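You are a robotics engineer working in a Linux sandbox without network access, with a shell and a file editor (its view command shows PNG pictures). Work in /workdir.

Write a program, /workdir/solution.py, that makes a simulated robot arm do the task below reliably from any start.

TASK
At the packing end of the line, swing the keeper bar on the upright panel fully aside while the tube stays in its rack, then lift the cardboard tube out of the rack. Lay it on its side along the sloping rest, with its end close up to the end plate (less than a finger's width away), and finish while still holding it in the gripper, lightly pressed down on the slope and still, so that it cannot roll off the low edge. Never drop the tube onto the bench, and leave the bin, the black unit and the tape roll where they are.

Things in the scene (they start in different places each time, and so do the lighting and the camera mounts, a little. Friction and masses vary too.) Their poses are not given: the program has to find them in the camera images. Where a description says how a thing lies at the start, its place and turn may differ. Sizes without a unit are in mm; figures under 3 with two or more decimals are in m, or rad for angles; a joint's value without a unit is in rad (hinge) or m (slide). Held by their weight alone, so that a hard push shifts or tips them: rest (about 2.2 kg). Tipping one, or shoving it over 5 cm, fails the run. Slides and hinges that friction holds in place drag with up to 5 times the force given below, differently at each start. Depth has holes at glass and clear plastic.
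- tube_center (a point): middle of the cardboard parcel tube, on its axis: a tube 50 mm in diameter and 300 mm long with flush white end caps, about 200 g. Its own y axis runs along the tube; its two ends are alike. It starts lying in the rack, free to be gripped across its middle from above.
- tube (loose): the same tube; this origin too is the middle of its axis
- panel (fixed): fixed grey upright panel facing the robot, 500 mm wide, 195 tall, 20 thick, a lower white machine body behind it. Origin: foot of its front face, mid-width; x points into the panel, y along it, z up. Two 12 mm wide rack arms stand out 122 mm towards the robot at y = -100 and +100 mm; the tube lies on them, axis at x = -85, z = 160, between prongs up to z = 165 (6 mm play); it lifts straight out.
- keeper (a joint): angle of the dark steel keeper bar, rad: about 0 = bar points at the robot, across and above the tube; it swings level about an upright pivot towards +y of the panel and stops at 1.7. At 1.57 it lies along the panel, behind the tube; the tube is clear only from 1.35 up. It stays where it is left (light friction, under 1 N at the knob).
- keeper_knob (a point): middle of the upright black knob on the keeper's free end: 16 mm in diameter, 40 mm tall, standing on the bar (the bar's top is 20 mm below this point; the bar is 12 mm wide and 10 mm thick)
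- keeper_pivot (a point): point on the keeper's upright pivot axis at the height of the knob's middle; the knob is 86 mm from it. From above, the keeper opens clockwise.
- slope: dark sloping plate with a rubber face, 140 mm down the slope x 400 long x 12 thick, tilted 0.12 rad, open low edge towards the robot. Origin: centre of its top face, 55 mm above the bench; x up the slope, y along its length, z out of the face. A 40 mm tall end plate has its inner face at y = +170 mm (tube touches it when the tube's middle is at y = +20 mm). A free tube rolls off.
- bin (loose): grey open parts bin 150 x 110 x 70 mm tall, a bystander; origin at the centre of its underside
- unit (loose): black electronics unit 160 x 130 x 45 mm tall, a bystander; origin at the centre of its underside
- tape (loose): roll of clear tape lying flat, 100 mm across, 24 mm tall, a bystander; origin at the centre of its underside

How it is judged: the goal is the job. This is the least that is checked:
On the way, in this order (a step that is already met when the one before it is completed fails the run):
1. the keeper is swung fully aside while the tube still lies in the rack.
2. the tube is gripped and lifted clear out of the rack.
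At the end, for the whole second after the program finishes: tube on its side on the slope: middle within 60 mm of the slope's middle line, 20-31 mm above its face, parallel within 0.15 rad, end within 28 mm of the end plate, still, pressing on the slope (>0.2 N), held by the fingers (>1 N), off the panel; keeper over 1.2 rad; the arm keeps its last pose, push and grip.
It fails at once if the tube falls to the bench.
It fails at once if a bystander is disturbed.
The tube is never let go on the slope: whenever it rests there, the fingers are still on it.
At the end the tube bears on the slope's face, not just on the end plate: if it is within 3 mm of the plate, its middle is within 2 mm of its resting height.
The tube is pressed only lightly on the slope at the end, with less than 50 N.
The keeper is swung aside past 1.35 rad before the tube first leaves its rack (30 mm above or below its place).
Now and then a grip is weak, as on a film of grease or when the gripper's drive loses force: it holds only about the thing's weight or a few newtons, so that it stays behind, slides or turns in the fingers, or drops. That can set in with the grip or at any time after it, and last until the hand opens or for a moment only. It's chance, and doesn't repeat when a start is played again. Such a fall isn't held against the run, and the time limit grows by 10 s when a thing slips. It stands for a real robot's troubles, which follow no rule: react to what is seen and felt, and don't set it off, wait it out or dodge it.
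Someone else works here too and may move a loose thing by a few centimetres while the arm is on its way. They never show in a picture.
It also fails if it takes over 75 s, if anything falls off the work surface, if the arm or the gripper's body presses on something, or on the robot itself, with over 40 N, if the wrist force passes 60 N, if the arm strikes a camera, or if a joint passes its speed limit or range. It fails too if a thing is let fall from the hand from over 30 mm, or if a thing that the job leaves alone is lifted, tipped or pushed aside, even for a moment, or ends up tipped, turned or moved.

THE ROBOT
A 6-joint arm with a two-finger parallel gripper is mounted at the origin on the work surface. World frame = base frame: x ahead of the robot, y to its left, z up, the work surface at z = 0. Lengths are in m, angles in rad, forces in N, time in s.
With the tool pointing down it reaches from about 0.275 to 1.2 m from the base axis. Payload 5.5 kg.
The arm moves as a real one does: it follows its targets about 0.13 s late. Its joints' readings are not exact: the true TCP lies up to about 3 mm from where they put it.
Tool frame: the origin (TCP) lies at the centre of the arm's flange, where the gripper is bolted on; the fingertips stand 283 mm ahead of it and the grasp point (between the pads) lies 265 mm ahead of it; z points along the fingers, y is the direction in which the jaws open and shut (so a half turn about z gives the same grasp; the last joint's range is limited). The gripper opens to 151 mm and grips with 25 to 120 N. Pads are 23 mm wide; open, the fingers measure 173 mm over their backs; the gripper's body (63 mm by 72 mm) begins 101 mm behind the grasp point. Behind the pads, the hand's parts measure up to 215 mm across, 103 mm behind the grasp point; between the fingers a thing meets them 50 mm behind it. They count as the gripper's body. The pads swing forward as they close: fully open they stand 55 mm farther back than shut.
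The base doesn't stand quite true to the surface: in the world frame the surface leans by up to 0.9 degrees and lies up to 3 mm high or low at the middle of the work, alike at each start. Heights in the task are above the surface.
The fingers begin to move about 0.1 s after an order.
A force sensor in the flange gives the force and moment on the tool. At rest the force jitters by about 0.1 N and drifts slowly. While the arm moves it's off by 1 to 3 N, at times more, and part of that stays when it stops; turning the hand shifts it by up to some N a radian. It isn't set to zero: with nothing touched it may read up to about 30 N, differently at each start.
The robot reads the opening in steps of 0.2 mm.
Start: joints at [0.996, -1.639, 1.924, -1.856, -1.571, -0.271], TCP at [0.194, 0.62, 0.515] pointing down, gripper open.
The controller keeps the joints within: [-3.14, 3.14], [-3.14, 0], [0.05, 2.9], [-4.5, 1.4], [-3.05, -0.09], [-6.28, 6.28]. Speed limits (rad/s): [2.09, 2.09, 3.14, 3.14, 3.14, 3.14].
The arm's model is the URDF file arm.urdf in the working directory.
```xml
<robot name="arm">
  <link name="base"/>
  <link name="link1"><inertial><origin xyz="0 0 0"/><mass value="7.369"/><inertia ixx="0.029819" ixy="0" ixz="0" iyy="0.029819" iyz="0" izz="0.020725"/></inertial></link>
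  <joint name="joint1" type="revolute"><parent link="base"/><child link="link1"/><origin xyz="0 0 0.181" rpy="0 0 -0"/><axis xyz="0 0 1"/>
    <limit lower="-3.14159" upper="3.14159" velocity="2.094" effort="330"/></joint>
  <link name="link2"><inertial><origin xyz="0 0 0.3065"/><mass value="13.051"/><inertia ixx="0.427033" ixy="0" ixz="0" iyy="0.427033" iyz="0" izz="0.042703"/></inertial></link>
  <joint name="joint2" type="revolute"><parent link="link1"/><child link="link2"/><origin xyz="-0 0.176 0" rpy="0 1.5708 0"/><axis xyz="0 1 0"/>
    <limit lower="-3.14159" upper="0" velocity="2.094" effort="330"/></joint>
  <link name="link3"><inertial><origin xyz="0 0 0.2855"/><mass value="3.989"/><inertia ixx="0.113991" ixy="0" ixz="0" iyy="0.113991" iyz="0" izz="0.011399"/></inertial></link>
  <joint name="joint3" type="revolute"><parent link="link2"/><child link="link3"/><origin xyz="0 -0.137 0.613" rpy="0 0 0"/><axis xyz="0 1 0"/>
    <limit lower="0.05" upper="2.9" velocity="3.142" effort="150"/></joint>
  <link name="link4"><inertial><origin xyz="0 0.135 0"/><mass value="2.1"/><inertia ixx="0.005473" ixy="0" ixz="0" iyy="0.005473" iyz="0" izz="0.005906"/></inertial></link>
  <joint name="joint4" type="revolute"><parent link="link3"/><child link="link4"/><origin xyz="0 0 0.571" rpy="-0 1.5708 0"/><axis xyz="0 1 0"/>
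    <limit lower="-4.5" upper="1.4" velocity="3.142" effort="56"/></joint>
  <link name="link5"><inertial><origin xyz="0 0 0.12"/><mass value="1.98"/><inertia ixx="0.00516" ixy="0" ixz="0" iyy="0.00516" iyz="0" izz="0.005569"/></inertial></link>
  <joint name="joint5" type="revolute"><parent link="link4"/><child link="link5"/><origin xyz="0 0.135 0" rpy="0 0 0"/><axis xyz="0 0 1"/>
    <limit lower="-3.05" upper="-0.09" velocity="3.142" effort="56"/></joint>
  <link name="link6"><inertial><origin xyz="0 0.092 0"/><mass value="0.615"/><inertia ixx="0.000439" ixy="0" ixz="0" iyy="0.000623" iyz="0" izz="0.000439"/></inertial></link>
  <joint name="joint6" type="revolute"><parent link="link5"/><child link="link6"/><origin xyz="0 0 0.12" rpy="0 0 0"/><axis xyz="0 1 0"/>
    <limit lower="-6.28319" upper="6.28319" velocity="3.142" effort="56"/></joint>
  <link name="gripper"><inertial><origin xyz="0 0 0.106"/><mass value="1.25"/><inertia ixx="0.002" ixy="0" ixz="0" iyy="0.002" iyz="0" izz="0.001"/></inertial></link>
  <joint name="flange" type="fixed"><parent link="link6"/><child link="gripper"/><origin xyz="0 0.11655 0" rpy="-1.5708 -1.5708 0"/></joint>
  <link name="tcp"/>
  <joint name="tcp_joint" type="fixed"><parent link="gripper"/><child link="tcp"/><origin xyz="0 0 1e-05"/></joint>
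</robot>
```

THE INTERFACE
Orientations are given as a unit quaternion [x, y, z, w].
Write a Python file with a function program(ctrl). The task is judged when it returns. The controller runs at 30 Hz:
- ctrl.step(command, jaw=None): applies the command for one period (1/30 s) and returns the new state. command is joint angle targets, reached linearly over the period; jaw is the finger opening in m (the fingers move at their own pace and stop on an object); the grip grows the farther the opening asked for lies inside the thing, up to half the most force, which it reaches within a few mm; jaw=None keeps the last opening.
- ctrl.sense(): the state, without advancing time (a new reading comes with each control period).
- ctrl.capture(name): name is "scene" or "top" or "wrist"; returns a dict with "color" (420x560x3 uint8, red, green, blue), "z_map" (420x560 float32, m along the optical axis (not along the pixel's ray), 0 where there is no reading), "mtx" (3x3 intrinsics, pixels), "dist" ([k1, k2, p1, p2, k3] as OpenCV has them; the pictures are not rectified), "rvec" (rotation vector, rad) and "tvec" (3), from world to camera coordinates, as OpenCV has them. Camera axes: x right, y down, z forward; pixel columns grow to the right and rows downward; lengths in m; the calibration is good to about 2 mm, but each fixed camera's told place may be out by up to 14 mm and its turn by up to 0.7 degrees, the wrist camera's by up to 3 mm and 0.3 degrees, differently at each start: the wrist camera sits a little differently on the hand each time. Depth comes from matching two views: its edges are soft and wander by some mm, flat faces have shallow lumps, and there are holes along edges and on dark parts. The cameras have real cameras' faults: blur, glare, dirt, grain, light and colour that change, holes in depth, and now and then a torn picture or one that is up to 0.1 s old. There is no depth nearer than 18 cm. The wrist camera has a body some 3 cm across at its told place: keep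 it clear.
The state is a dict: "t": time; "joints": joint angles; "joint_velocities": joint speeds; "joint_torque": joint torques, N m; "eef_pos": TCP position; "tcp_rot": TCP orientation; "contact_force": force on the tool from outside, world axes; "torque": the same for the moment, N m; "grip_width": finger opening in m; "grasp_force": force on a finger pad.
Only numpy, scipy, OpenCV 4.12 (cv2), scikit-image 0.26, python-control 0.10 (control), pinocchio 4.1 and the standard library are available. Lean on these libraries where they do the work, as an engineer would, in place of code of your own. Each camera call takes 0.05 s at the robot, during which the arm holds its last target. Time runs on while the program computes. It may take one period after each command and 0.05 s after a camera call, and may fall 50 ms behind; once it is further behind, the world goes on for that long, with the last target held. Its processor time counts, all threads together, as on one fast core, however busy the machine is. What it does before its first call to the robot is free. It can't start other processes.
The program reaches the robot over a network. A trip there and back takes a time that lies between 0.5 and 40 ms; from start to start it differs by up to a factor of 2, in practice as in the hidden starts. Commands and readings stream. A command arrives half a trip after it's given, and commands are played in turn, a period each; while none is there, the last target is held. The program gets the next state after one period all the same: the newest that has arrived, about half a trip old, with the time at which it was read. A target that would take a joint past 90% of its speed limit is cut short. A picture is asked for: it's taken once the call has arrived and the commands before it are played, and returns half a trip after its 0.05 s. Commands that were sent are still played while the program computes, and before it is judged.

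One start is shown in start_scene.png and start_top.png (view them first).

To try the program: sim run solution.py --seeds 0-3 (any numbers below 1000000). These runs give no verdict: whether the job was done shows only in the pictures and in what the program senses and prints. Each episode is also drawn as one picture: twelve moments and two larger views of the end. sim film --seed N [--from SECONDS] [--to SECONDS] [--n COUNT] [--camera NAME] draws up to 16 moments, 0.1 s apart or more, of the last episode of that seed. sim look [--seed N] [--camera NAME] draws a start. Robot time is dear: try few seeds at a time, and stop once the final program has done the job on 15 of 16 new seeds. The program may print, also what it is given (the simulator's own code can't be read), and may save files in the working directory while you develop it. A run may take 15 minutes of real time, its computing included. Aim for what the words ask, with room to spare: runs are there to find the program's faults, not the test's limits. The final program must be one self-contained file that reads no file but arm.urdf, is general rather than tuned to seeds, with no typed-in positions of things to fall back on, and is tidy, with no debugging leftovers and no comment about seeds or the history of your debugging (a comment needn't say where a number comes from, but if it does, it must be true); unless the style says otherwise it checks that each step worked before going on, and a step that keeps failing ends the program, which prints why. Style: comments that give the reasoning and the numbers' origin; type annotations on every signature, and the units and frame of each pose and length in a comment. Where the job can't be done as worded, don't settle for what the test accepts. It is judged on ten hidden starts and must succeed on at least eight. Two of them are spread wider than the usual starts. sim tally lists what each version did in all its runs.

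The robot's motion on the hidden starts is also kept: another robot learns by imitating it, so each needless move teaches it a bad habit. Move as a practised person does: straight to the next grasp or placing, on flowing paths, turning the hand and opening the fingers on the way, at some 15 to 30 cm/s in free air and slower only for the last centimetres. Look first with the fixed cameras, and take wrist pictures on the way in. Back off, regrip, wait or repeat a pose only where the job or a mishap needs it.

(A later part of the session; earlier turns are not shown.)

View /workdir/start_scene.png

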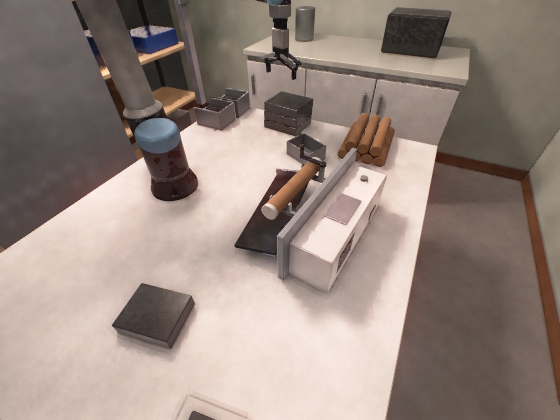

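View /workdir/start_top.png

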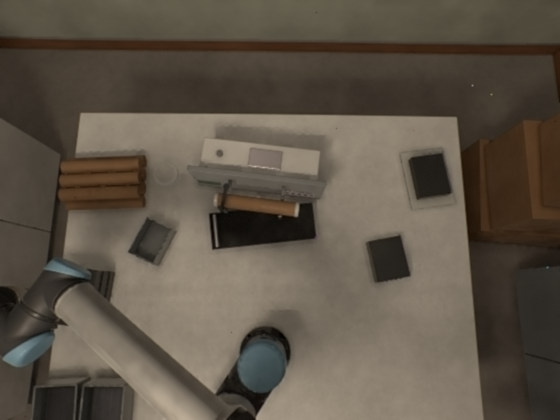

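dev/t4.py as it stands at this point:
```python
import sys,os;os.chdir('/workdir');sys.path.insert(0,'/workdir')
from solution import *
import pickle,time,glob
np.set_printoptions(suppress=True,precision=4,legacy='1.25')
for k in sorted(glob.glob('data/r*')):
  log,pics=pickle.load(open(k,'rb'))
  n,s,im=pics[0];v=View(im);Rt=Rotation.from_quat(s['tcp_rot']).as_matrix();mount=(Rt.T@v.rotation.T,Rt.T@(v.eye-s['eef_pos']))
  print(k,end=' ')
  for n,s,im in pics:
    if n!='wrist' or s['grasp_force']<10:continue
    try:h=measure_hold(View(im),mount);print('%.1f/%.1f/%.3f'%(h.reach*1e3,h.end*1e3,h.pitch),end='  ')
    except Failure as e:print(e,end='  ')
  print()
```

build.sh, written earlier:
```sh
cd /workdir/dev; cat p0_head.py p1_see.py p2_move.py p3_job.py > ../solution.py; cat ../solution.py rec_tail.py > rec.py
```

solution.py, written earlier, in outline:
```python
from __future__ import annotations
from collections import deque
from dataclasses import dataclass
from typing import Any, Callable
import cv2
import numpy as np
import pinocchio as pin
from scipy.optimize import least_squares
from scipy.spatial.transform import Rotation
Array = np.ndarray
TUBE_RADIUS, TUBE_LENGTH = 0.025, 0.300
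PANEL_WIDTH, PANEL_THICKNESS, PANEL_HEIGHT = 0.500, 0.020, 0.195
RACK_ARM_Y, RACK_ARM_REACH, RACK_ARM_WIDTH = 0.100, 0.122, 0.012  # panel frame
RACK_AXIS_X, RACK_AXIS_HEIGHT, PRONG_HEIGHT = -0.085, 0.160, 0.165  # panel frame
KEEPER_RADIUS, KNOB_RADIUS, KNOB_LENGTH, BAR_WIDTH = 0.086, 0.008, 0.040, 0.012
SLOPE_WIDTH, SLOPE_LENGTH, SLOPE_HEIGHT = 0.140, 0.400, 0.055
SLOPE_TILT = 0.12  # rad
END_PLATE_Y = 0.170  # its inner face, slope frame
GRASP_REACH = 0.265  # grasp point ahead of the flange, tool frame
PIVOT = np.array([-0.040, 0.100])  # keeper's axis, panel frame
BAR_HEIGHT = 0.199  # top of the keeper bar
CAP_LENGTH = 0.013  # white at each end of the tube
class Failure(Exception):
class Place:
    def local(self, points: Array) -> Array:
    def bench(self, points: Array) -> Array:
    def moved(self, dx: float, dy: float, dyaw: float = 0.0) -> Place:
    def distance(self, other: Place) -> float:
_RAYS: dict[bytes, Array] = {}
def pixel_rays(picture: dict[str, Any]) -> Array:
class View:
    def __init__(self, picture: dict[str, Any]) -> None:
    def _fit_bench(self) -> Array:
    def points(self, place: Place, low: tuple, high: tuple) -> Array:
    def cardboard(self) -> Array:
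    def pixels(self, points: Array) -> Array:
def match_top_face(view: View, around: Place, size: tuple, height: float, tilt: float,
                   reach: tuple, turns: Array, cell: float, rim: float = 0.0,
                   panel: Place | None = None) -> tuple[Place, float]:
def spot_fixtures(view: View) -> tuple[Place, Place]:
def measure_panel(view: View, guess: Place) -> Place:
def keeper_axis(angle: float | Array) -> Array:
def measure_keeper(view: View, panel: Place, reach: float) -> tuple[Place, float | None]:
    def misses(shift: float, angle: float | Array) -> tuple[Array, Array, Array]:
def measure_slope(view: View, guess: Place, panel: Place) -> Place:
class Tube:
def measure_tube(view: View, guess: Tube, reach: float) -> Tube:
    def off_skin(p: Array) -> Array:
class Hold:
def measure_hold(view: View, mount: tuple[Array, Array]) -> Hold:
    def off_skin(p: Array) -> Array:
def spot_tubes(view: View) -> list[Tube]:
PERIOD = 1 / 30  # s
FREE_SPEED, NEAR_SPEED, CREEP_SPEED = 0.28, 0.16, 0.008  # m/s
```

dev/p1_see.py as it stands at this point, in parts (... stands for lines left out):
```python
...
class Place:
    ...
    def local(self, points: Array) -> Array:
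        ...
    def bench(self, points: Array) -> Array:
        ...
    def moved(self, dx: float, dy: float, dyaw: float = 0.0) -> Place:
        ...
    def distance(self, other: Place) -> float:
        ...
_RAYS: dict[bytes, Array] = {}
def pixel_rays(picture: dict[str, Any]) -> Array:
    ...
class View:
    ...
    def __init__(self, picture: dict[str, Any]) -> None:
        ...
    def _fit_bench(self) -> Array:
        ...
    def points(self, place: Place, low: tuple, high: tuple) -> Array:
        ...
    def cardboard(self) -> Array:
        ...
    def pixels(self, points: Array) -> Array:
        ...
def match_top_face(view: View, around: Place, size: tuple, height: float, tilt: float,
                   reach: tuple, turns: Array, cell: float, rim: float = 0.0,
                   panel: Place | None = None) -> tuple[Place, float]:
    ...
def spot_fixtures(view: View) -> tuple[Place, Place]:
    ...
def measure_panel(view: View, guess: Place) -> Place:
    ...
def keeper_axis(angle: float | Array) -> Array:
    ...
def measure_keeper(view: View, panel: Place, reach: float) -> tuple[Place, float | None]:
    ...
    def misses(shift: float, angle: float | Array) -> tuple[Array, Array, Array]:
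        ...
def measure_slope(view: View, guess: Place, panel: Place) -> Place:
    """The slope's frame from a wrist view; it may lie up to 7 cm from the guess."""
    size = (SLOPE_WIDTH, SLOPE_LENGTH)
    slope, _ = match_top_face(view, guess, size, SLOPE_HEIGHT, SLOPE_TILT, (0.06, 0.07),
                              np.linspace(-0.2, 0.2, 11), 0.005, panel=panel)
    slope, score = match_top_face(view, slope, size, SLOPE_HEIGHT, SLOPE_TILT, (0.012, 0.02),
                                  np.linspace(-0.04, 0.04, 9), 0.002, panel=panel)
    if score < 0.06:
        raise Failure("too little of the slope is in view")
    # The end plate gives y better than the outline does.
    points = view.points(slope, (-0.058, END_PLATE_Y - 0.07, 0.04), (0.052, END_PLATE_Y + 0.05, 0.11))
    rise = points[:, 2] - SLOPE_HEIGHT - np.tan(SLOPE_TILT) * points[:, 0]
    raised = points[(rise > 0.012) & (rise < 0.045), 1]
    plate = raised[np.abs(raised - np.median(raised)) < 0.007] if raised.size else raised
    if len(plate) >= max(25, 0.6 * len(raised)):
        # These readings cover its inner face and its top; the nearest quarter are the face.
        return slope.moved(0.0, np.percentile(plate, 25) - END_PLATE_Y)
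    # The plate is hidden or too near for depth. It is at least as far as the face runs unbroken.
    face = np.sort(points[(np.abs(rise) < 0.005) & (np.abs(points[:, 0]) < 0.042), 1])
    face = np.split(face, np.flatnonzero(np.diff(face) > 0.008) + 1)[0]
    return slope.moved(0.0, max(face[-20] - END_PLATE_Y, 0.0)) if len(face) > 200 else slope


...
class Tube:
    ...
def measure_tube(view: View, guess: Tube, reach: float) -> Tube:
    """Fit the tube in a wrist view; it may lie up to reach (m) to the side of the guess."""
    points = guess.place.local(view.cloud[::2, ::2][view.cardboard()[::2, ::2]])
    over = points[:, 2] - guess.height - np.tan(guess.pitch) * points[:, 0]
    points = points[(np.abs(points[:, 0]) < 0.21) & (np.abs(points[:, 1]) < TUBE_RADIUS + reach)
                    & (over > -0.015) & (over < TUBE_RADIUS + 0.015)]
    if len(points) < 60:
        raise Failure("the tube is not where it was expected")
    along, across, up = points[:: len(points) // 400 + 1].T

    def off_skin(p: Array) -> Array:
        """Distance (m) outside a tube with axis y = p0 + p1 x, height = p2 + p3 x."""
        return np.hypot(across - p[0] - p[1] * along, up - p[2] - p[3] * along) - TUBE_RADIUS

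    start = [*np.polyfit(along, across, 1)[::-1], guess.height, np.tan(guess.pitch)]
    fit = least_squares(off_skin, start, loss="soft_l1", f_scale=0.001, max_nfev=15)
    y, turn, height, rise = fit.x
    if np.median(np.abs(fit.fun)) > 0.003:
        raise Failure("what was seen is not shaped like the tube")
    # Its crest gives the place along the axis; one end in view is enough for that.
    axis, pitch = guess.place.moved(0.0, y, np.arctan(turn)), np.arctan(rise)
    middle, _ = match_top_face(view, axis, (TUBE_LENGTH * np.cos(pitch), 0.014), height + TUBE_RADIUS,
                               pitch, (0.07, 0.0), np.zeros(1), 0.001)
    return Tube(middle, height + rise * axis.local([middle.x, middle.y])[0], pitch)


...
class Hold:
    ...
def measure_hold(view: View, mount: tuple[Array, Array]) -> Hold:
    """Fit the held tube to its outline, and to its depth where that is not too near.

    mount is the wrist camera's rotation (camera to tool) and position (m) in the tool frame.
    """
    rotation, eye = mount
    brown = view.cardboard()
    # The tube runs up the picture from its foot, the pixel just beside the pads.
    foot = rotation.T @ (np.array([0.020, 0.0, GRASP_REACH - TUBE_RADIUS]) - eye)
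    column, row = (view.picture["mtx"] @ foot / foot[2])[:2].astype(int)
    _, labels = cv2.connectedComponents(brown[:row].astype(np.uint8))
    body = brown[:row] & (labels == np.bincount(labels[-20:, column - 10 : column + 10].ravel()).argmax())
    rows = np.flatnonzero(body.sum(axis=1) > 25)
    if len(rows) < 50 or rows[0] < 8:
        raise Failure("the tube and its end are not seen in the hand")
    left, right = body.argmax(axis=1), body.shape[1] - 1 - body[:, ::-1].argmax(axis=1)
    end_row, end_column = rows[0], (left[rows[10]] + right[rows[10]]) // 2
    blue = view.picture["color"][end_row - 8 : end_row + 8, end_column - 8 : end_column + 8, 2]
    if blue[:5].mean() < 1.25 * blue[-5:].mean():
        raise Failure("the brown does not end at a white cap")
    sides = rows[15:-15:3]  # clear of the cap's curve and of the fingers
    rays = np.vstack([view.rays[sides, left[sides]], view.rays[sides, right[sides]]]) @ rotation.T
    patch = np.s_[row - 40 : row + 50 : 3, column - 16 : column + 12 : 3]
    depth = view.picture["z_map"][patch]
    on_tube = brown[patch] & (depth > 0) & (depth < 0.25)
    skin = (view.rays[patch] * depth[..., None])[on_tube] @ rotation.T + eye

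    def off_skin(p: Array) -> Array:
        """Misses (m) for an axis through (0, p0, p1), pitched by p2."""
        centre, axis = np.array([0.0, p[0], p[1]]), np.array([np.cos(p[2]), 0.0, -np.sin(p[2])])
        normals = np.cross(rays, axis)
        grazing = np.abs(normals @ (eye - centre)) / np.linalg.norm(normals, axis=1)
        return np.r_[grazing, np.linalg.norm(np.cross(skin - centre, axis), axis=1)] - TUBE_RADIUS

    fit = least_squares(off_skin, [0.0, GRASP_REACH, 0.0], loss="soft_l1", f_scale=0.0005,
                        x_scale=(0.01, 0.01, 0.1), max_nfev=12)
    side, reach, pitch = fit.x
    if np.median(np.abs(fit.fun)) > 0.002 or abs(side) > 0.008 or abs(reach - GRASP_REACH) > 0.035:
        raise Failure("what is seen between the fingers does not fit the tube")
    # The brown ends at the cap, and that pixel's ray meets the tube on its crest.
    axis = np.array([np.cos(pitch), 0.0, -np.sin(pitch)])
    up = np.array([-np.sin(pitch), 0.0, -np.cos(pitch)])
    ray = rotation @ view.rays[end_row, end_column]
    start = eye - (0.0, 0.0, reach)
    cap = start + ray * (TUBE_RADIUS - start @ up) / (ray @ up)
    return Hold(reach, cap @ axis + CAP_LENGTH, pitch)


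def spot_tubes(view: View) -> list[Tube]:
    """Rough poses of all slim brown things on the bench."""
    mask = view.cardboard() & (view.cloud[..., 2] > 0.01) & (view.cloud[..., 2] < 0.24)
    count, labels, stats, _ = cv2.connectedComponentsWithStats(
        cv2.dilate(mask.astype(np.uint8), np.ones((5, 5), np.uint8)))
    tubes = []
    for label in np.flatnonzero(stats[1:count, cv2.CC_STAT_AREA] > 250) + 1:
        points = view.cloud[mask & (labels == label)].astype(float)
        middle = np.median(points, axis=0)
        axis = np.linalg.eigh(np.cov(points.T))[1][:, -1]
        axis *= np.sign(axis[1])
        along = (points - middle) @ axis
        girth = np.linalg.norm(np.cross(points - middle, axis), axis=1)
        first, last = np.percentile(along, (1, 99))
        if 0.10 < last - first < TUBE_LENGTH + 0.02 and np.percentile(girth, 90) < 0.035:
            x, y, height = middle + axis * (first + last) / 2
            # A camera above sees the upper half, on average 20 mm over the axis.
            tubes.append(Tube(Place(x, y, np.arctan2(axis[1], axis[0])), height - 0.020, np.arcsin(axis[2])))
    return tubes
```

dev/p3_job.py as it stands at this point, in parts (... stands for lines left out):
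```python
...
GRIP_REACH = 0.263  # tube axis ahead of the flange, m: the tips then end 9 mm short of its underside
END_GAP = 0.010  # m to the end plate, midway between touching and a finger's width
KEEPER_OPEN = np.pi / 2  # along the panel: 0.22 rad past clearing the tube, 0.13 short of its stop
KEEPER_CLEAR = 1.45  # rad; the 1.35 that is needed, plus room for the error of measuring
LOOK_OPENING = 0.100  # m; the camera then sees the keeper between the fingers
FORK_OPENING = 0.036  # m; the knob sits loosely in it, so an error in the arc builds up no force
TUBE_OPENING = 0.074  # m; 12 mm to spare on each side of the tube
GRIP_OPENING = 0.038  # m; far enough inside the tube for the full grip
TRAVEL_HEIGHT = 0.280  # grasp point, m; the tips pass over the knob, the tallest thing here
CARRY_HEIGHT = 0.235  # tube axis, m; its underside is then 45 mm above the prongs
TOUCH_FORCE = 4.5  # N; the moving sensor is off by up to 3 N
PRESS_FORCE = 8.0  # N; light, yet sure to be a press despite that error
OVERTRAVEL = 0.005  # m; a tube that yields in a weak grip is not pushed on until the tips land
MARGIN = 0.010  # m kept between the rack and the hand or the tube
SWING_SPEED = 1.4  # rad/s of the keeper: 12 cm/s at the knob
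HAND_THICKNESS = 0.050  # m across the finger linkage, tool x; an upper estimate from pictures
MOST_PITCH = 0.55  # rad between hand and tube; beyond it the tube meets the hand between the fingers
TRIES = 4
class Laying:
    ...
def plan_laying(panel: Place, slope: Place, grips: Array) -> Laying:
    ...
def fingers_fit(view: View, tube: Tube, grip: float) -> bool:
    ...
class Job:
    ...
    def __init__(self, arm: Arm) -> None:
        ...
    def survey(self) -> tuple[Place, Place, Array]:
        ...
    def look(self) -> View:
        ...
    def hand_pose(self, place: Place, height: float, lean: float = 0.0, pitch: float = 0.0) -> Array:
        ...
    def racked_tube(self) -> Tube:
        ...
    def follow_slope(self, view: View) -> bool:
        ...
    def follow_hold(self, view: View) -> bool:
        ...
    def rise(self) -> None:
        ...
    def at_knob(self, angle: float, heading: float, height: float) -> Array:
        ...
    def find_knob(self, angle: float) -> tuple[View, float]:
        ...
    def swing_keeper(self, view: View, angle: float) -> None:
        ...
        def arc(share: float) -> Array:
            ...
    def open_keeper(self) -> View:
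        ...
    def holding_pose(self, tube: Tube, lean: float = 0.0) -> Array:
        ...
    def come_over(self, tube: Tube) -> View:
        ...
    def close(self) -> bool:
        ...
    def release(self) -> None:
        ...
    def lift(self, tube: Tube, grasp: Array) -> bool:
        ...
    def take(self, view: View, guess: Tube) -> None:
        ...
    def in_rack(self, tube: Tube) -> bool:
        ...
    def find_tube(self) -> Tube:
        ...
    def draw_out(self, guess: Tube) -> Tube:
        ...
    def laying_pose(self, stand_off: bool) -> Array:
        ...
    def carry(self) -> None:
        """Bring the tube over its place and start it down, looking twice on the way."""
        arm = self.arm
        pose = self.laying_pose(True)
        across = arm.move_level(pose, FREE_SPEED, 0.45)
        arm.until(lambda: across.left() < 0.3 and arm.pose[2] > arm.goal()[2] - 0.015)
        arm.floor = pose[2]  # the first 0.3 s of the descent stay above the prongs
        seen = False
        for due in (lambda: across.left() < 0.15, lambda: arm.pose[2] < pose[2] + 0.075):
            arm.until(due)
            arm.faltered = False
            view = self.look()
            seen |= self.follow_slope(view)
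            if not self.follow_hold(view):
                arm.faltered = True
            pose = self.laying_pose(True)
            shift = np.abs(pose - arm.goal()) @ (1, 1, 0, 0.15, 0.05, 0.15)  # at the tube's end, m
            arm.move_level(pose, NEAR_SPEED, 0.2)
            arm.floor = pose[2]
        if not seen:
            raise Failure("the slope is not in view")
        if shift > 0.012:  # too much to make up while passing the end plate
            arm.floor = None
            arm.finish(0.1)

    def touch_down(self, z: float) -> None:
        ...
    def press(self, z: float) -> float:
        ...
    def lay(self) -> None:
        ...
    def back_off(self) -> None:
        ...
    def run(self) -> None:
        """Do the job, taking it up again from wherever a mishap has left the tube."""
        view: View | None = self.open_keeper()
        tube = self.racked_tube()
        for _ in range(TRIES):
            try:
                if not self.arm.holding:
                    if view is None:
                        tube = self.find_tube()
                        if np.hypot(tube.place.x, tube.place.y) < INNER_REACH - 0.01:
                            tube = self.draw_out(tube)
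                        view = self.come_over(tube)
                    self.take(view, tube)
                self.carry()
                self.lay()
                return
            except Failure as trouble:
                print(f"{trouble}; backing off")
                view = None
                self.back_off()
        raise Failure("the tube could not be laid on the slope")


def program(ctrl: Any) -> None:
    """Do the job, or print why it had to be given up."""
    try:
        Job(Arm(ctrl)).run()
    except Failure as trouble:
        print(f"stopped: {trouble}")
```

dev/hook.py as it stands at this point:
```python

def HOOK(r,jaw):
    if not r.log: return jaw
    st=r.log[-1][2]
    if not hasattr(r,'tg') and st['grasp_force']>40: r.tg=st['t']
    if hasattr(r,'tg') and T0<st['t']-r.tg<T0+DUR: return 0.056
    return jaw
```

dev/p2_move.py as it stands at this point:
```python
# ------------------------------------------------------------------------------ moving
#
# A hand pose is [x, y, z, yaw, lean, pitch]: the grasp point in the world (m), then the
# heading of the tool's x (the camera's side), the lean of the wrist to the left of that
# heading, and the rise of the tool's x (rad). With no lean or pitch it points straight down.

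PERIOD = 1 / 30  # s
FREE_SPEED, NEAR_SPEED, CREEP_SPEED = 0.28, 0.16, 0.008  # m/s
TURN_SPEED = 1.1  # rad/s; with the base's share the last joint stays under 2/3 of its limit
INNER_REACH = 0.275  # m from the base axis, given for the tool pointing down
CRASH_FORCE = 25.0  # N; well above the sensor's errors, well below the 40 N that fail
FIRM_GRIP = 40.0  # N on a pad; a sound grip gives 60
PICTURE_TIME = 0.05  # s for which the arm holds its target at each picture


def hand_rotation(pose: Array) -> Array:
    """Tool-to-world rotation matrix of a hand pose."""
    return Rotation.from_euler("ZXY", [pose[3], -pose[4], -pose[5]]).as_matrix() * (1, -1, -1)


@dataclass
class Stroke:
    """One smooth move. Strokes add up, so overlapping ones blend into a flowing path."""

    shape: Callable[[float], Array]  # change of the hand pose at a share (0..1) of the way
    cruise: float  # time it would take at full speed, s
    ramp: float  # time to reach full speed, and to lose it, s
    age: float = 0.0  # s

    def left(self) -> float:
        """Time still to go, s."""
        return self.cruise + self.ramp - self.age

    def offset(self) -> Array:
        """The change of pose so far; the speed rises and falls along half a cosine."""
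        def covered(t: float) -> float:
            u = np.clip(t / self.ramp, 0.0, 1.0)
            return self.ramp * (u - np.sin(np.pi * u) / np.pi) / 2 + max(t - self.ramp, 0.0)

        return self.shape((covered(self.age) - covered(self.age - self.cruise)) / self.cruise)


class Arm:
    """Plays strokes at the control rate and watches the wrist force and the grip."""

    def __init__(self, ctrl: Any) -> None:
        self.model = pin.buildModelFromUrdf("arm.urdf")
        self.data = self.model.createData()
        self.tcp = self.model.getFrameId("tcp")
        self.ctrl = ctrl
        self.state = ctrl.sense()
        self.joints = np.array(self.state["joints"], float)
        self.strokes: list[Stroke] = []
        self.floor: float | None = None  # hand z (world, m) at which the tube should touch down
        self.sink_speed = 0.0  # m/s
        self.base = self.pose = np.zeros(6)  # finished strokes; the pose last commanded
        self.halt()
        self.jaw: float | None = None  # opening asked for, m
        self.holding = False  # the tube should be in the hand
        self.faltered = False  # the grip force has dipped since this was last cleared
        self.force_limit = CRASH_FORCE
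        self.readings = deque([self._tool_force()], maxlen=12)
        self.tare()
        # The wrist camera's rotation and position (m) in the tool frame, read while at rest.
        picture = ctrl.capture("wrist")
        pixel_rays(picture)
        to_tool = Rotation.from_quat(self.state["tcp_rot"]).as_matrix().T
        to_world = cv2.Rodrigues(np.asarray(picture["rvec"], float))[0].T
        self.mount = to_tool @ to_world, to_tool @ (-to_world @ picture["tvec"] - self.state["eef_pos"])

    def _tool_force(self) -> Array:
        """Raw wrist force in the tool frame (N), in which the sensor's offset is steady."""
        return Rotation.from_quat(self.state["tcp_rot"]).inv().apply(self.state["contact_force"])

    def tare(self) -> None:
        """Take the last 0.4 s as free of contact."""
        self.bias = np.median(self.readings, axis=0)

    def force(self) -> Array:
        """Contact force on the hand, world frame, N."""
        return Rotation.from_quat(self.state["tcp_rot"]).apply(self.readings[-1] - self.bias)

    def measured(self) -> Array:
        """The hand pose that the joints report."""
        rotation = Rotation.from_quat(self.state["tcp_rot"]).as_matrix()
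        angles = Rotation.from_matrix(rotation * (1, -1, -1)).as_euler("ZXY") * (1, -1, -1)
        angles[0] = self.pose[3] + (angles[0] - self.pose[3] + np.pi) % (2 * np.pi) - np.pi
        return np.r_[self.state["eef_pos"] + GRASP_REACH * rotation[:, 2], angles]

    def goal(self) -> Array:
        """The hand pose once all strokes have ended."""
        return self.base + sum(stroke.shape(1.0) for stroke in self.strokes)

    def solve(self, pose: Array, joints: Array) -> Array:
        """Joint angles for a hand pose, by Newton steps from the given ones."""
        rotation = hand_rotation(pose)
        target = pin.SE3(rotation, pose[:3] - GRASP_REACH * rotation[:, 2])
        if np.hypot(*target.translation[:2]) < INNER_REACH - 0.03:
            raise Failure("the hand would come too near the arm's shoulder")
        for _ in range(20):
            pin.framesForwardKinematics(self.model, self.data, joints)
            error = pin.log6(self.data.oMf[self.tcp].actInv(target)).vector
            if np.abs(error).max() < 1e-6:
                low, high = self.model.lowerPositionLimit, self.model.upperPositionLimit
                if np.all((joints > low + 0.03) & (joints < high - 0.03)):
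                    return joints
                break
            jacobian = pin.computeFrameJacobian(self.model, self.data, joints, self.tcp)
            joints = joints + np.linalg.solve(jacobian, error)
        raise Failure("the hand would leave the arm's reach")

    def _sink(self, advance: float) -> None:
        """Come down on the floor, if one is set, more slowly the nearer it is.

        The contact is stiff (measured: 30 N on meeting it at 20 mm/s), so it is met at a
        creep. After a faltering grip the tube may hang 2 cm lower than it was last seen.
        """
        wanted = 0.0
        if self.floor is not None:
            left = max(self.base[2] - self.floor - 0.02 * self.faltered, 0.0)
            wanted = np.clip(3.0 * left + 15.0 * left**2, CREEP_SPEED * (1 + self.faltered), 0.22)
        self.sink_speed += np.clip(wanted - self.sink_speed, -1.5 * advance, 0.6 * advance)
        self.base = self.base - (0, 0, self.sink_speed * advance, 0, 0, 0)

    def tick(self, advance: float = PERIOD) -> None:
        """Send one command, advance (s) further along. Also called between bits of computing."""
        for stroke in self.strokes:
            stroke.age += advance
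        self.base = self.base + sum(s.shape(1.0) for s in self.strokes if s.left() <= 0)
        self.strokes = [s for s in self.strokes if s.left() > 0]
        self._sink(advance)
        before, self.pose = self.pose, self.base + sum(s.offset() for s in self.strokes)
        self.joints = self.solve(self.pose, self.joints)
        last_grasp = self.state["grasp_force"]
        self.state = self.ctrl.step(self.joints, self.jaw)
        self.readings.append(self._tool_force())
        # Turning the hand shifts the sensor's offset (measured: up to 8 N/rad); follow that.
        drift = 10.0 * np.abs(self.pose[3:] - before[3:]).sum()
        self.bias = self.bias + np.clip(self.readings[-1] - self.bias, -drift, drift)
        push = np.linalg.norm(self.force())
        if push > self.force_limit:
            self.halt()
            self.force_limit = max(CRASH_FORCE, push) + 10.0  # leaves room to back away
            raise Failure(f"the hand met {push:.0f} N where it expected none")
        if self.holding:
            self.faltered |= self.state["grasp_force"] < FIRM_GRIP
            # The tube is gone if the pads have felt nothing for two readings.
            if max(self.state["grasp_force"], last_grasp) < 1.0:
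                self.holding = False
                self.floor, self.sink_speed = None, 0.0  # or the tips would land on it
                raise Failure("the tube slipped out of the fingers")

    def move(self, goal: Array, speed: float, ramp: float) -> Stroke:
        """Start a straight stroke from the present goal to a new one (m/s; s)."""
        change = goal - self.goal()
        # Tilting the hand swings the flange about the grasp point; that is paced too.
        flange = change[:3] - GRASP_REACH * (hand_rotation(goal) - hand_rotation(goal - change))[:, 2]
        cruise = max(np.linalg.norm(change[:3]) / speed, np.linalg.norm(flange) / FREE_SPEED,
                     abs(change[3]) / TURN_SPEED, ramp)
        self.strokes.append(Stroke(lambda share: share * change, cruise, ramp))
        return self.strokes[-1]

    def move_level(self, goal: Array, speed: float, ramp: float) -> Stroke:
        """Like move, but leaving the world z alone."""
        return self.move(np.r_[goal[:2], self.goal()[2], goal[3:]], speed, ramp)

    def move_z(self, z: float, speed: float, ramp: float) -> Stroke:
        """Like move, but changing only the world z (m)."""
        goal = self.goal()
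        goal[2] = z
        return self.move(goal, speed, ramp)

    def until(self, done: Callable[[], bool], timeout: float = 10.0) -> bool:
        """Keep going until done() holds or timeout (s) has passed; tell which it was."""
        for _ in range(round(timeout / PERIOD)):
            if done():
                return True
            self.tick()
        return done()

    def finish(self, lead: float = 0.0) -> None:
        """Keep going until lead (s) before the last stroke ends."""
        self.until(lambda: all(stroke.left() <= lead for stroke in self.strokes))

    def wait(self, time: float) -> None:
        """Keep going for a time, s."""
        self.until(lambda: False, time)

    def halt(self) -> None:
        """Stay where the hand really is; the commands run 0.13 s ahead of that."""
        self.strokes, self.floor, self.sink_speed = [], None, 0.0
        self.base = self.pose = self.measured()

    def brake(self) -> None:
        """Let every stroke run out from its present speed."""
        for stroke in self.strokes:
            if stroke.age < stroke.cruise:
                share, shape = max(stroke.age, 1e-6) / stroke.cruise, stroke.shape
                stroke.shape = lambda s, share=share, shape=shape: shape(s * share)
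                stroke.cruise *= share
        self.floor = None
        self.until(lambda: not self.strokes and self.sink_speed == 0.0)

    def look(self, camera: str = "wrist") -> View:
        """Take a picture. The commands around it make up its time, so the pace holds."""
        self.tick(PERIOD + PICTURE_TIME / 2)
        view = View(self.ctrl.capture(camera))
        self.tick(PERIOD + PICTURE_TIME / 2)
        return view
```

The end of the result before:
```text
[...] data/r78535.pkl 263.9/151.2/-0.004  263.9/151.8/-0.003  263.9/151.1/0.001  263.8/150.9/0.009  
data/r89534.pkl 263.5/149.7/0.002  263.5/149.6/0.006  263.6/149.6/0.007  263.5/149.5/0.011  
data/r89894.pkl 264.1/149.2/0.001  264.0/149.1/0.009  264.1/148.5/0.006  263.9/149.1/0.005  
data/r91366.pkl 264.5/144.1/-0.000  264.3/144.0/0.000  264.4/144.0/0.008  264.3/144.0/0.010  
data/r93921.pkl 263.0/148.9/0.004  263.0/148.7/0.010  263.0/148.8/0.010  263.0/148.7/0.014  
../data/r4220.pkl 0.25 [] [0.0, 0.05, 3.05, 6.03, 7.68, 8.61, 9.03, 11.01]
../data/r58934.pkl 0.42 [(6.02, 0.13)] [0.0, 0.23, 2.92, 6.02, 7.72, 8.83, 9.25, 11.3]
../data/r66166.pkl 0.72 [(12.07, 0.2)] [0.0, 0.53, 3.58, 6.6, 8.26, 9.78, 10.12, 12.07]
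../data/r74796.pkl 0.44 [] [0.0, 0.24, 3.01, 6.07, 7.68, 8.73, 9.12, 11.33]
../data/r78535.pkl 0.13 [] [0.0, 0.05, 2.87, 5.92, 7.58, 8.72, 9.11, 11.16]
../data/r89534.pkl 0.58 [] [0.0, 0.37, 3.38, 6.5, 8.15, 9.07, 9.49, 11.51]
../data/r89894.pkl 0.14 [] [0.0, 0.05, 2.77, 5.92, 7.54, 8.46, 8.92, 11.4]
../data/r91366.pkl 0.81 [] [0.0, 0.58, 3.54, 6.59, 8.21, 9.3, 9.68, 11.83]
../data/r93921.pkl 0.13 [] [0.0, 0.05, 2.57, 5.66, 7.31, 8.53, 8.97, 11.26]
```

```bash
cd /workdir/dev; python3 - <<'E'
s=open('p1_see.py').read()
i=s.index("    brown = view.cardboard()\n    # The tube runs");j=s.index("    end_row, end_column =")
s=s[:i]+'''    depth = view.picture["z_map"]
    # The tube runs up the picture from its foot, the pixel just beside the pads. It is too
    # near for depth, or nearly so, which tells it from anything brown on the bench.
    foot = rotation.T @ (np.array([0.020, 0.0, GRASP_REACH - TUBE_RADIUS]) - eye)
    column, row = (view.picture["mtx"] @ foot / foot[2])[:2].astype(int)
    brown = view.cardboard() & (depth < 0.26)
    body = cv2.morphologyEx(brown[:row].astype(np.uint8), cv2.MORPH_OPEN, np.ones((9, 9), np.uint8))
    body[:, : column - 50] = body[:, column + 50 :] = 0
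    rows = np.flatnonzero(body.sum(axis=1) > 25)
    if len(rows) < 50 or rows[0] < 8:
        raise Failure("the tube and its end are not seen in the hand")
    left, right = body.argmax(axis=1), body.shape[1] - 1 - body[:, ::-1].argmax(axis=1)
'''+s[j:]
s=s.replace('''    depth = view.picture["z_map"][patch]
    on_tube = brown[patch] & (depth > 0) & (depth < 0.25)
    skin = (view.rays[patch] * depth[..., None])[on_tube] @ rotation.T + eye
''','''    skin = (view.rays[patch] * depth[patch][..., None])[brown[patch] & (depth[patch] > 0)] @ rotation.T + eye
''')
i=s.index("    points = guess.place.local(view.cloud[::2");j=s.index("    def off_skin(p: Array) -> Array:\n        \"\"\"Distance")
s=s[:i]+'''    points = guess.place.local(view.cloud[::2, ::2])
    over = points[..., 2] - guess.height - np.tan(guess.pitch) * points[..., 0]
    near = ((np.abs(points[..., 0]) < 0.21) & (np.abs(points[..., 1]) < TUBE_RADIUS + reach)
            & (over > -0.015) & (over < TUBE_RADIUS + 0.010))
    brown = near & view.cardboard()[::2, ::2]
    points = points[brown if brown.sum() > 0.3 * near.sum() else near]  # glare may wash the colour out
    if len(points) < 60:
        raise Failure("the tube is not where it was expected")
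    along, across, up = points[:: len(points) // 400 + 1].T

'''+s[j:]
s=s.replace("if score < 0.06:","if score < 0.04:")
open('p1_see.py','w').write(s)
s=open('p3_job.py').read()
s=s.replace('''        seen = False
        for due''','''        for due''').replace('''            seen |= self.follow_slope(view)
            if not self.follow_hold(view):
                arm.faltered = True
''','''            if not all([self.follow_slope(view), self.follow_hold(view)]):
                arm.faltered = True  # go by what was last seen, but warily
''').replace('''        if not seen:
            raise Failure("the slope is not in view")
''','')
i=s.index("        view: View | None = self.open_keeper()");j=s.index("def program")
s=s[:i]+'''        view, tube = self.open_keeper(), self.racked_tube()
        for attempt in range(TRIES + 1):
            try:
                if attempt:
                    self.back_off()
                if attempt and not self.arm.holding:
                    tube = self.find_tube()
                    if np.hypot(tube.place.x, tube.place.y) < INNER_REACH - 0.01:
                        tube = self.draw_out(tube)
                    view = self.come_over(tube)
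                if not self.arm.holding:
                    self.take(view, tube)
                self.carry()
                self.lay()
                return
            except Failure as trouble:
                print(trouble)
        self.arm.brake()
        raise Failure("the tube could not be laid on the slope")


'''+s[j:]
open('p3_job.py','w').write(s)
open('hook2.py','w').write('''

def HOOK(r,jaw):
    if not r.log: return jaw
    st=r.log[-1][2]
    if not hasattr(r,'tg') and st['grasp_force']>40: r.tg=st['t']
    if hasattr(r,'tg') and jaw>.06: r.off=True
    if hasattr(r,'tg') and not hasattr(r,'off') and T0<st['t']-r.tg<T0+DUR: return W
    return jaw
''')
E
cat >> build.sh <<'E'
mk2(){ (cat rec.py hook2.py; echo "T0=$2;DUR=$3;W=$4") > $1.py; }
mk2 weakA 0.05 0.22 0.0505; mk2 weakB 1.1 0.11 0.0505; mk2 weakC 2.4 99 0.0495; mk2 weakD 0.1 99 0.0495
E
sh build.sh; python3 t4.py; cd ..; for p in A:107 B:108 C:109 D:110; do sim run dev/weak${p%:*}.py --seeds ${p#*:} | grep -v -e drawn -e cpu -e _keeper -e _slope; done
```

```text
data/r4220.pkl 263.5/147.7/0.001  263.4/148.4/-0.000  263.4/149.0/-0.001  263.3/149.5/0.008  
data/r58934.pkl 263.7/149.6/0.008  263.5/149.7/0.001  263.7/149.7/0.002  263.6/149.4/0.016  
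data/r66166.pkl 263.2/148.3/-0.003  263.0/148.3/-0.006  263.2/148.3/-0.002  263.0/148.1/0.007  
data/r74796.pkl 264.2/149.9/0.000  264.2/149.9/-0.000  264.3/149.9/0.007  264.2/149.8/0.007  
data/r78535.pkl 263.9/151.2/-0.004  263.8/151.8/-0.004  263.9/151.1/-0.001  263.8/150.9/0.009  
data/r89534.pkl 263.5/149.7/0.001  263.5/149.6/0.005  263.6/149.6/0.006  263.5/149.5/0.011  
data/r89894.pkl 264.1/149.2/0.000  264.0/149.1/0.006  264.1/148.6/0.001  263.9/149.1/0.004  
data/r91366.pkl 264.5/144.1/0.000  264.3/144.1/-0.001  264.4/144.0/0.005  264.3/144.0/0.009  
data/r93921.pkl 263.0/148.9/0.001  263.0/148.8/0.004  263.0/148.9/0.004  263.0/148.7/0.014  
seed 107: ran (33.78 s)
  peaks (forces smoothed over 0.04 s; joint_speed as a share of its limit): {'wrist_N': 12.82, 'joint_speed': 0.53}
  printed:
        measure_tube Tube(place=Place(x=0.5358, y=-0.2105, yaw=1.6194), height=0.1591, pitch=-0.0001)
    the tube slipped out of the fingers
    the tube is not to be seen lying still
    what was seen is not shaped like the tube
        measure_tube Tube(place=Place(x=0.5345, y=-0.2105, yaw=1.6250), height=0.1589, pitch=0.0004)
        measure_hold Hold(reach=0.2636, end=0.1505, pitch=-0.0098)
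        measure_hold Hold(reach=0.2639, end=0.1498, pitch=-0.0014)
        measure_hold Hold(reach=0.2638, end=0.1505, pitch=-0.0008)
        measure_hold Hold(reach=0.2637, end=0.1503, pitch=0.0025)
    done: pressing with 9 N, 11 mm from the end plate
        final [ 0.0024 -0.0012 -0.0004 -0.0100   -0.0001 -0.    ] [-3.6819  1.5077  7.3751] 63.337232619524
    rec 92546
1 run
seed 108: ran (28.71 s)
  peaks (forces smoothed over 0.04 s; joint_speed as a share of its limit): {'wrist_N': 15.96, 'joint_speed': 0.52}; upsets: ['rest was moved 27 mm at 3.8 s']
  printed:
        measure_tube Tube(place=Place(x=0.5411, y=-0.1376, yaw=1.5219), height=0.1600, pitch=0.0011)
        measure_hold Hold(reach=0.2632, end=0.1489, pitch=-0.0017)
    the tube slipped out of the fingers
        measure_tube Tube(place=Place(x=0.1098, y=-0.0983, yaw=1.4494), height=0.0248, pitch=-0.0002)
        measure_tube Tube(place=Place(x=0.2666, y=-0.0963, yaw=1.5234), height=0.0247, pitch=-0.0004)
        measure_hold Hold(reach=0.2627, end=0.1507, pitch=-0.0036)
        measure_hold Hold(reach=0.2627, end=0.1506, pitch=0.0027)
        measure_hold Hold(reach=0.2628, end=0.1506, pitch=0.0065)
        measure_hold Hold(reach=0.2627, end=0.1504, pitch=0.0119)
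    done: pressing with 8 N, 11 mm from the end plate
        final [-0.0019 -0.0008  0.0002 -0.     -0.0002  0.0001] [-3.0148  2.5621  8.3752] 62.85541355609894
    rec 65343
1 run
seed 109: ran (13.18 s)
  peaks (forces smoothed over 0.04 s; joint_speed as a share of its limit): {'wrist_N': 13.36, 'joint_speed': 0.51}
  printed:
        measure_tube Tube(place=Place(x=0.5448, y=-0.0309, yaw=1.5097), height=0.1585, pitch=0.0002)
        measure_hold Hold(reach=0.2641, end=0.1479, pitch=-0.0019)
        measure_hold Hold(reach=0.2641, end=0.1479, pitch=-0.0009)
        measure_hold Hold(reach=0.2641, end=0.1478, pitch=0.0058)
        measure_hold Hold(reach=0.2635, end=0.1482, pitch=0.0122)
    done: pressing with 9 N, 10 mm from the end plate
        final [-0.0001  0.0005 -0.0015  0.0001  0.     -0.    ] [-5.2559 -0.9098  8.7487] 7.602172270417213
    rec 80990
1 run
seed 110: ran (17.82 s)
  peaks (forces smoothed over 0.04 s; joint_speed as a share of its limit): {'wrist_N': 13.77, 'joint_speed': 0.52}
  printed:
        measure_tube Tube(place=Place(x=0.5616, y=-0.1772, yaw=1.5539), height=0.1598, pitch=-0.0016)
        measure_hold Hold(reach=0.2632, end=0.1482, pitch=0.0031)
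        measure_hold Hold(reach=0.2633, end=0.1482, pitch=0.0088)
    the grip is unsound; gripping again
        measure_hold Hold(reach=0.2636, end=0.1484, pitch=0.0030)
        measure_hold Hold(reach=0.2637, end=0.1484, pitch=0.0032)
        measure_hold Hold(reach=0.2637, end=0.1484, pitch=0.0037)
        measure_hold Hold(reach=0.2637, end=0.1482, pitch=0.0174)
    done: pressing with 8 N, 10 mm from the end plate
        final [ 0.0003  0.0003 -0.0001  0.      0.0001 -0.0002] [-3.9175  0.6085  8.6317] 62.8506463766098
    rec 80205
1 run
```

```bash
cd /workdir/dev; cat > t10.py <<'E'
import sys,os;os.chdir('/workdir');sys.path.insert(0,'/workdir')
from solution import *
import pickle
log,pics=pickle.load(open('data/r92546.pkl','rb'));ims=[]
for n,s,im in pics[4:10]:
    v=View(im);print(n,s['t'],spot_tubes(v));c=im['color'][...,::-1].copy();m=v.cardboard()& (v.cloud[..., 2] > 0.01) & (v.cloud[..., 2] < 0.24);c[m]=(255,0,255);ims.append(c)
cv2.imwrite('w.png',np.vstack([np.hstack(ims[:3]),np.hstack(ims[3:])]))
E
python3 t10.py
```

View /workdir/w.png

```text
wrist 9.1083 []
scene 9.225 [Tube(place=Place(x=np.float64(0.0722546779181342), y=np.float64(-0.014581284821291347), yaw=np.float64(1.3954468209737119)), height=np.float64(-0.0020486777130940444), pitch=np.float64(-0.021665720647239047))]
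wrist 9.5417 []
scene 9.6583 [Tube(place=Place(x=np.float64(0.08009891084700498), y=np.float64(-0.01610402972121284), yaw=np.float64(1.3456312776182404)), height=np.float64(-0.0026752311620547274), pitch=np.float64(-0.014678939961065498))]
wrist 9.975 []
scene 10.1 [Tube(place=Place(x=np.float64(0.07865046614147099), y=np.float64(-0.038363936045386404), yaw=np.float64(1.0629514903792183)), height=np.float64(-0.0036163621187796854), pitch=np.float64(-0.04201785077668598))]
```

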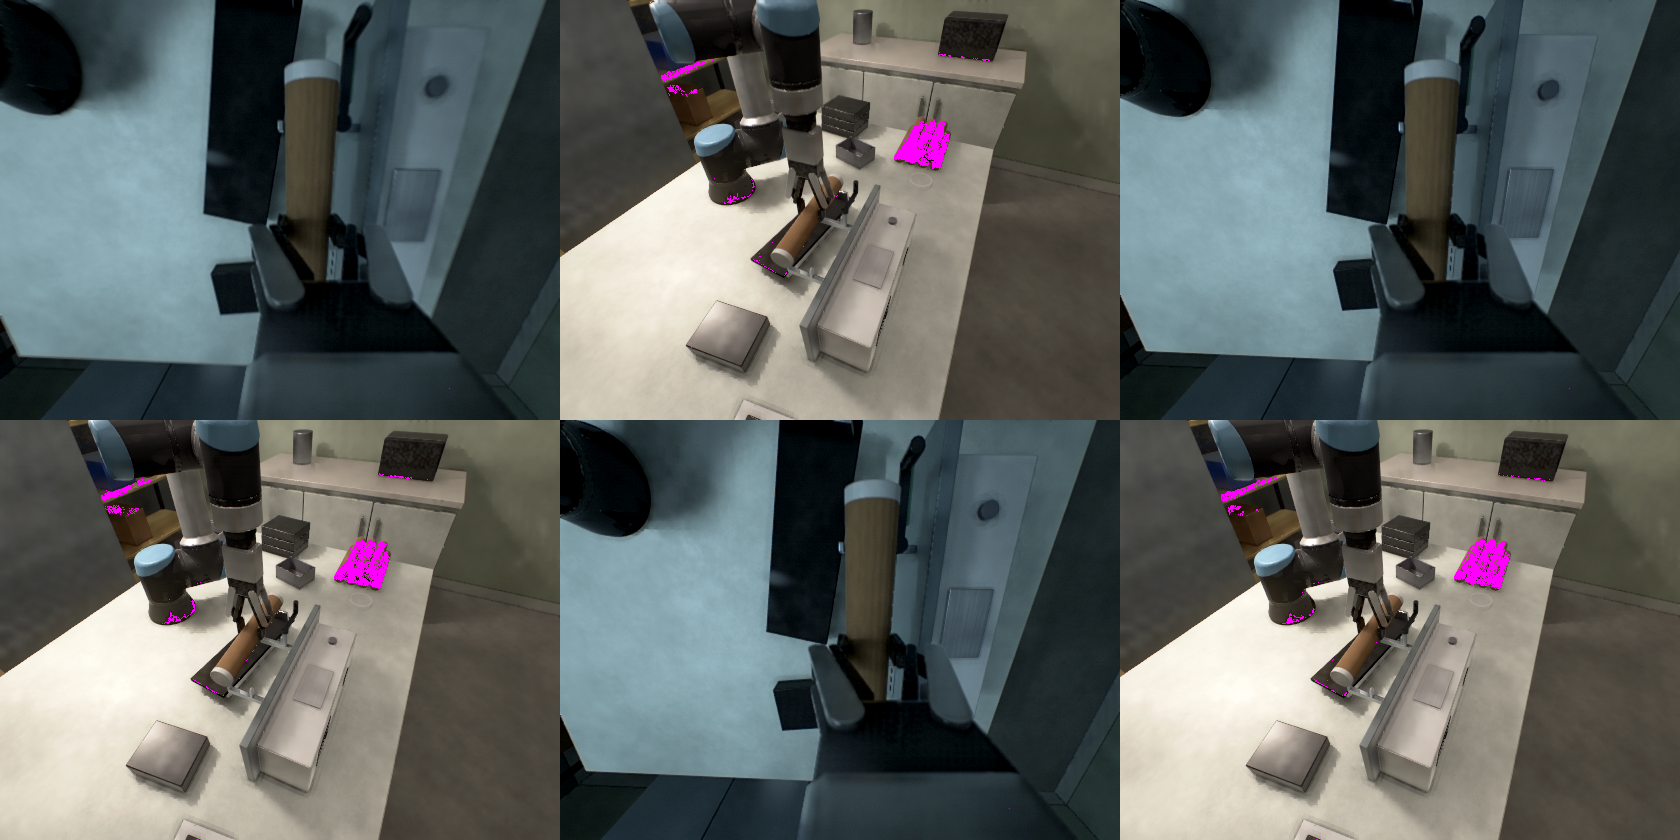

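```bash
cd /workdir/dev; python3 - <<'E'
s=open('p2_move.py').read()
s=s.replace("        last_grasp = self.state[\"grasp_force\"]\n","")
i=s.index("            # The tube is gone if");j=s.index("                self.holding = False\n")
s=s[:i]+'''            # Fingers that lose their force for a moment may catch the tube again. It is gone
            # only when they have closed in on nothing, or have felt nothing for 0.5 s.
            self.slack_time = self.slack_time + PERIOD if self.state["grasp_force"] < 1.0 else 0.0
            closed = self.state["grip_width"] < self.jaw + 0.001
            if self.slack_time > (0.0 if closed else 0.5):
'''+s[j:]
s=s.replace("        self.faltered = False  #","        self.slack_time = 0.0  # s for which the pads have felt nothing while holding\n        self.faltered = False  #")
open('p2_move.py','w').write(s)
s=open('p1_see.py').read()
s=s.replace("(view.cloud[..., 2] > 0.01) & (view.cloud[..., 2] < 0.24)","(view.cloud[..., 2] > TUBE_RADIUS) & (view.cloud[..., 2] < 0.24)")
s=s.replace("> 250) + 1:","> 300) + 1:").replace("        if 0.10 < last - first < TUBE_LENGTH + 0.02 and np.percentile(girth, 90) < 0.035:","        slim = 0.10 < last - first < TUBE_LENGTH + 0.02 and np.percentile(girth, 90) < 0.035\n        if slim and len(points) > 0.35 * stats[label, cv2.CC_STAT_AREA]:  # solid, not speckle")
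open('p1_see.py','w').write(s)
E
echo "mk2 weakE 0.0 0.45 0.0505; mk2 weakF 1.1 0.07 0.0505" >> build.sh; sh build.sh; python3 t10.py; cd ..; for p in A:107 E:111 F:112; do sim run dev/weak${p%:*}.py --seeds ${p#*:} | grep -v -e drawn -e cpu -e _keeper -e _slope; done
```

```text
wrist 9.1083 []
scene 9.225 []
wrist 9.5417 []
scene 9.6583 []
wrist 9.975 []
scene 10.1 []
seed 107: ran (16.58 s)
  peaks (forces smoothed over 0.04 s; joint_speed as a share of its limit): {'wrist_N': 12.5, 'joint_speed': 0.53}
  printed:
        measure_tube Tube(place=Place(x=0.5358, y=-0.2105, yaw=1.6194), height=0.1591, pitch=-0.0001)
        measure_hold Hold(reach=0.2783, end=0.1494, pitch=0.0012)
        measure_hold Hold(reach=0.2805, end=0.1493, pitch=0.0003)
    the grip is unsound; gripping again
        measure_hold Hold(reach=0.2642, end=0.1493, pitch=-0.0036)
        measure_hold Hold(reach=0.2642, end=0.1493, pitch=-0.0037)
        measure_hold Hold(reach=0.2641, end=0.1492, pitch=0.0001)
        measure_hold Hold(reach=0.2642, end=0.1492, pitch=0.0042)
    done: pressing with 8 N, 10 mm from the end plate
        final [ 0.0021 -0.0005 -0.0004  0.0001 -0.0003  0.0001] [-3.0974  2.1456  8.4314] 62.89773032069206
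    rec 92546
1 run
seed 111: ran (16.3 s, 0.07 s of it while the program computed)
  peaks (forces smoothed over 0.04 s; joint_speed as a share of its limit): {'wrist_N': 12.3, 'joint_speed': 0.51}
  printed:
        measure_tube Tube(place=Place(x=0.5929, y=-0.0569, yaw=1.6003), height=0.1613, pitch=-0.0016)
        measure_hold Hold(reach=0.2771, end=0.1489, pitch=0.0053)
    the tube slipped out of the fingers
        measure_tube Tube(place=Place(x=0.5933, y=-0.0569, yaw=1.6052), height=0.1611, pitch=-0.0001)
        measure_hold Hold(reach=0.2624, end=0.1487, pitch=0.0011)
        measure_hold Hold(reach=0.2625, end=0.1493, pitch=0.0052)
        measure_hold Hold(reach=0.2625, end=0.1492, pitch=0.0053)
        measure_hold Hold(reach=0.2623, end=0.1490, pitch=0.0159)
    done: pressing with 8 N, 11 mm from the end plate
        final [-0.0032 -0.0003  0.0013 -0.0200    0.0001  0.    ] [-3.4602  1.6279  8.3748] 62.916473150253296
    rec 96529
1 run
seed 112: ran (12.54 s)
  peaks (forces smoothed over 0.04 s; joint_speed as a share of its limit): {'wrist_N': 12.7, 'joint_speed': 0.49}
  printed:
        measure_tube Tube(place=Place(x=0.6122, y=0.0342, yaw=1.4353), height=0.1594, pitch=-0.0001)
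        measure_hold Hold(reach=0.2635, end=0.1483, pitch=0.0086)
        measure_hold Hold(reach=0.2758, end=0.1485, pitch=0.0110)
        measure_hold Hold(reach=0.2758, end=0.1485, pitch=0.0123)
        measure_hold Hold(reach=0.2757, end=0.1484, pitch=0.0153)
    done: pressing with 8 N, 10 mm from the end plate
        final [ 0.0004  0.     -0.0003 -0.0001  0.0001 -0.0001] [-4.0248  2.2592  8.3426] 63.41171354055405
    rec 84855
1 run
```

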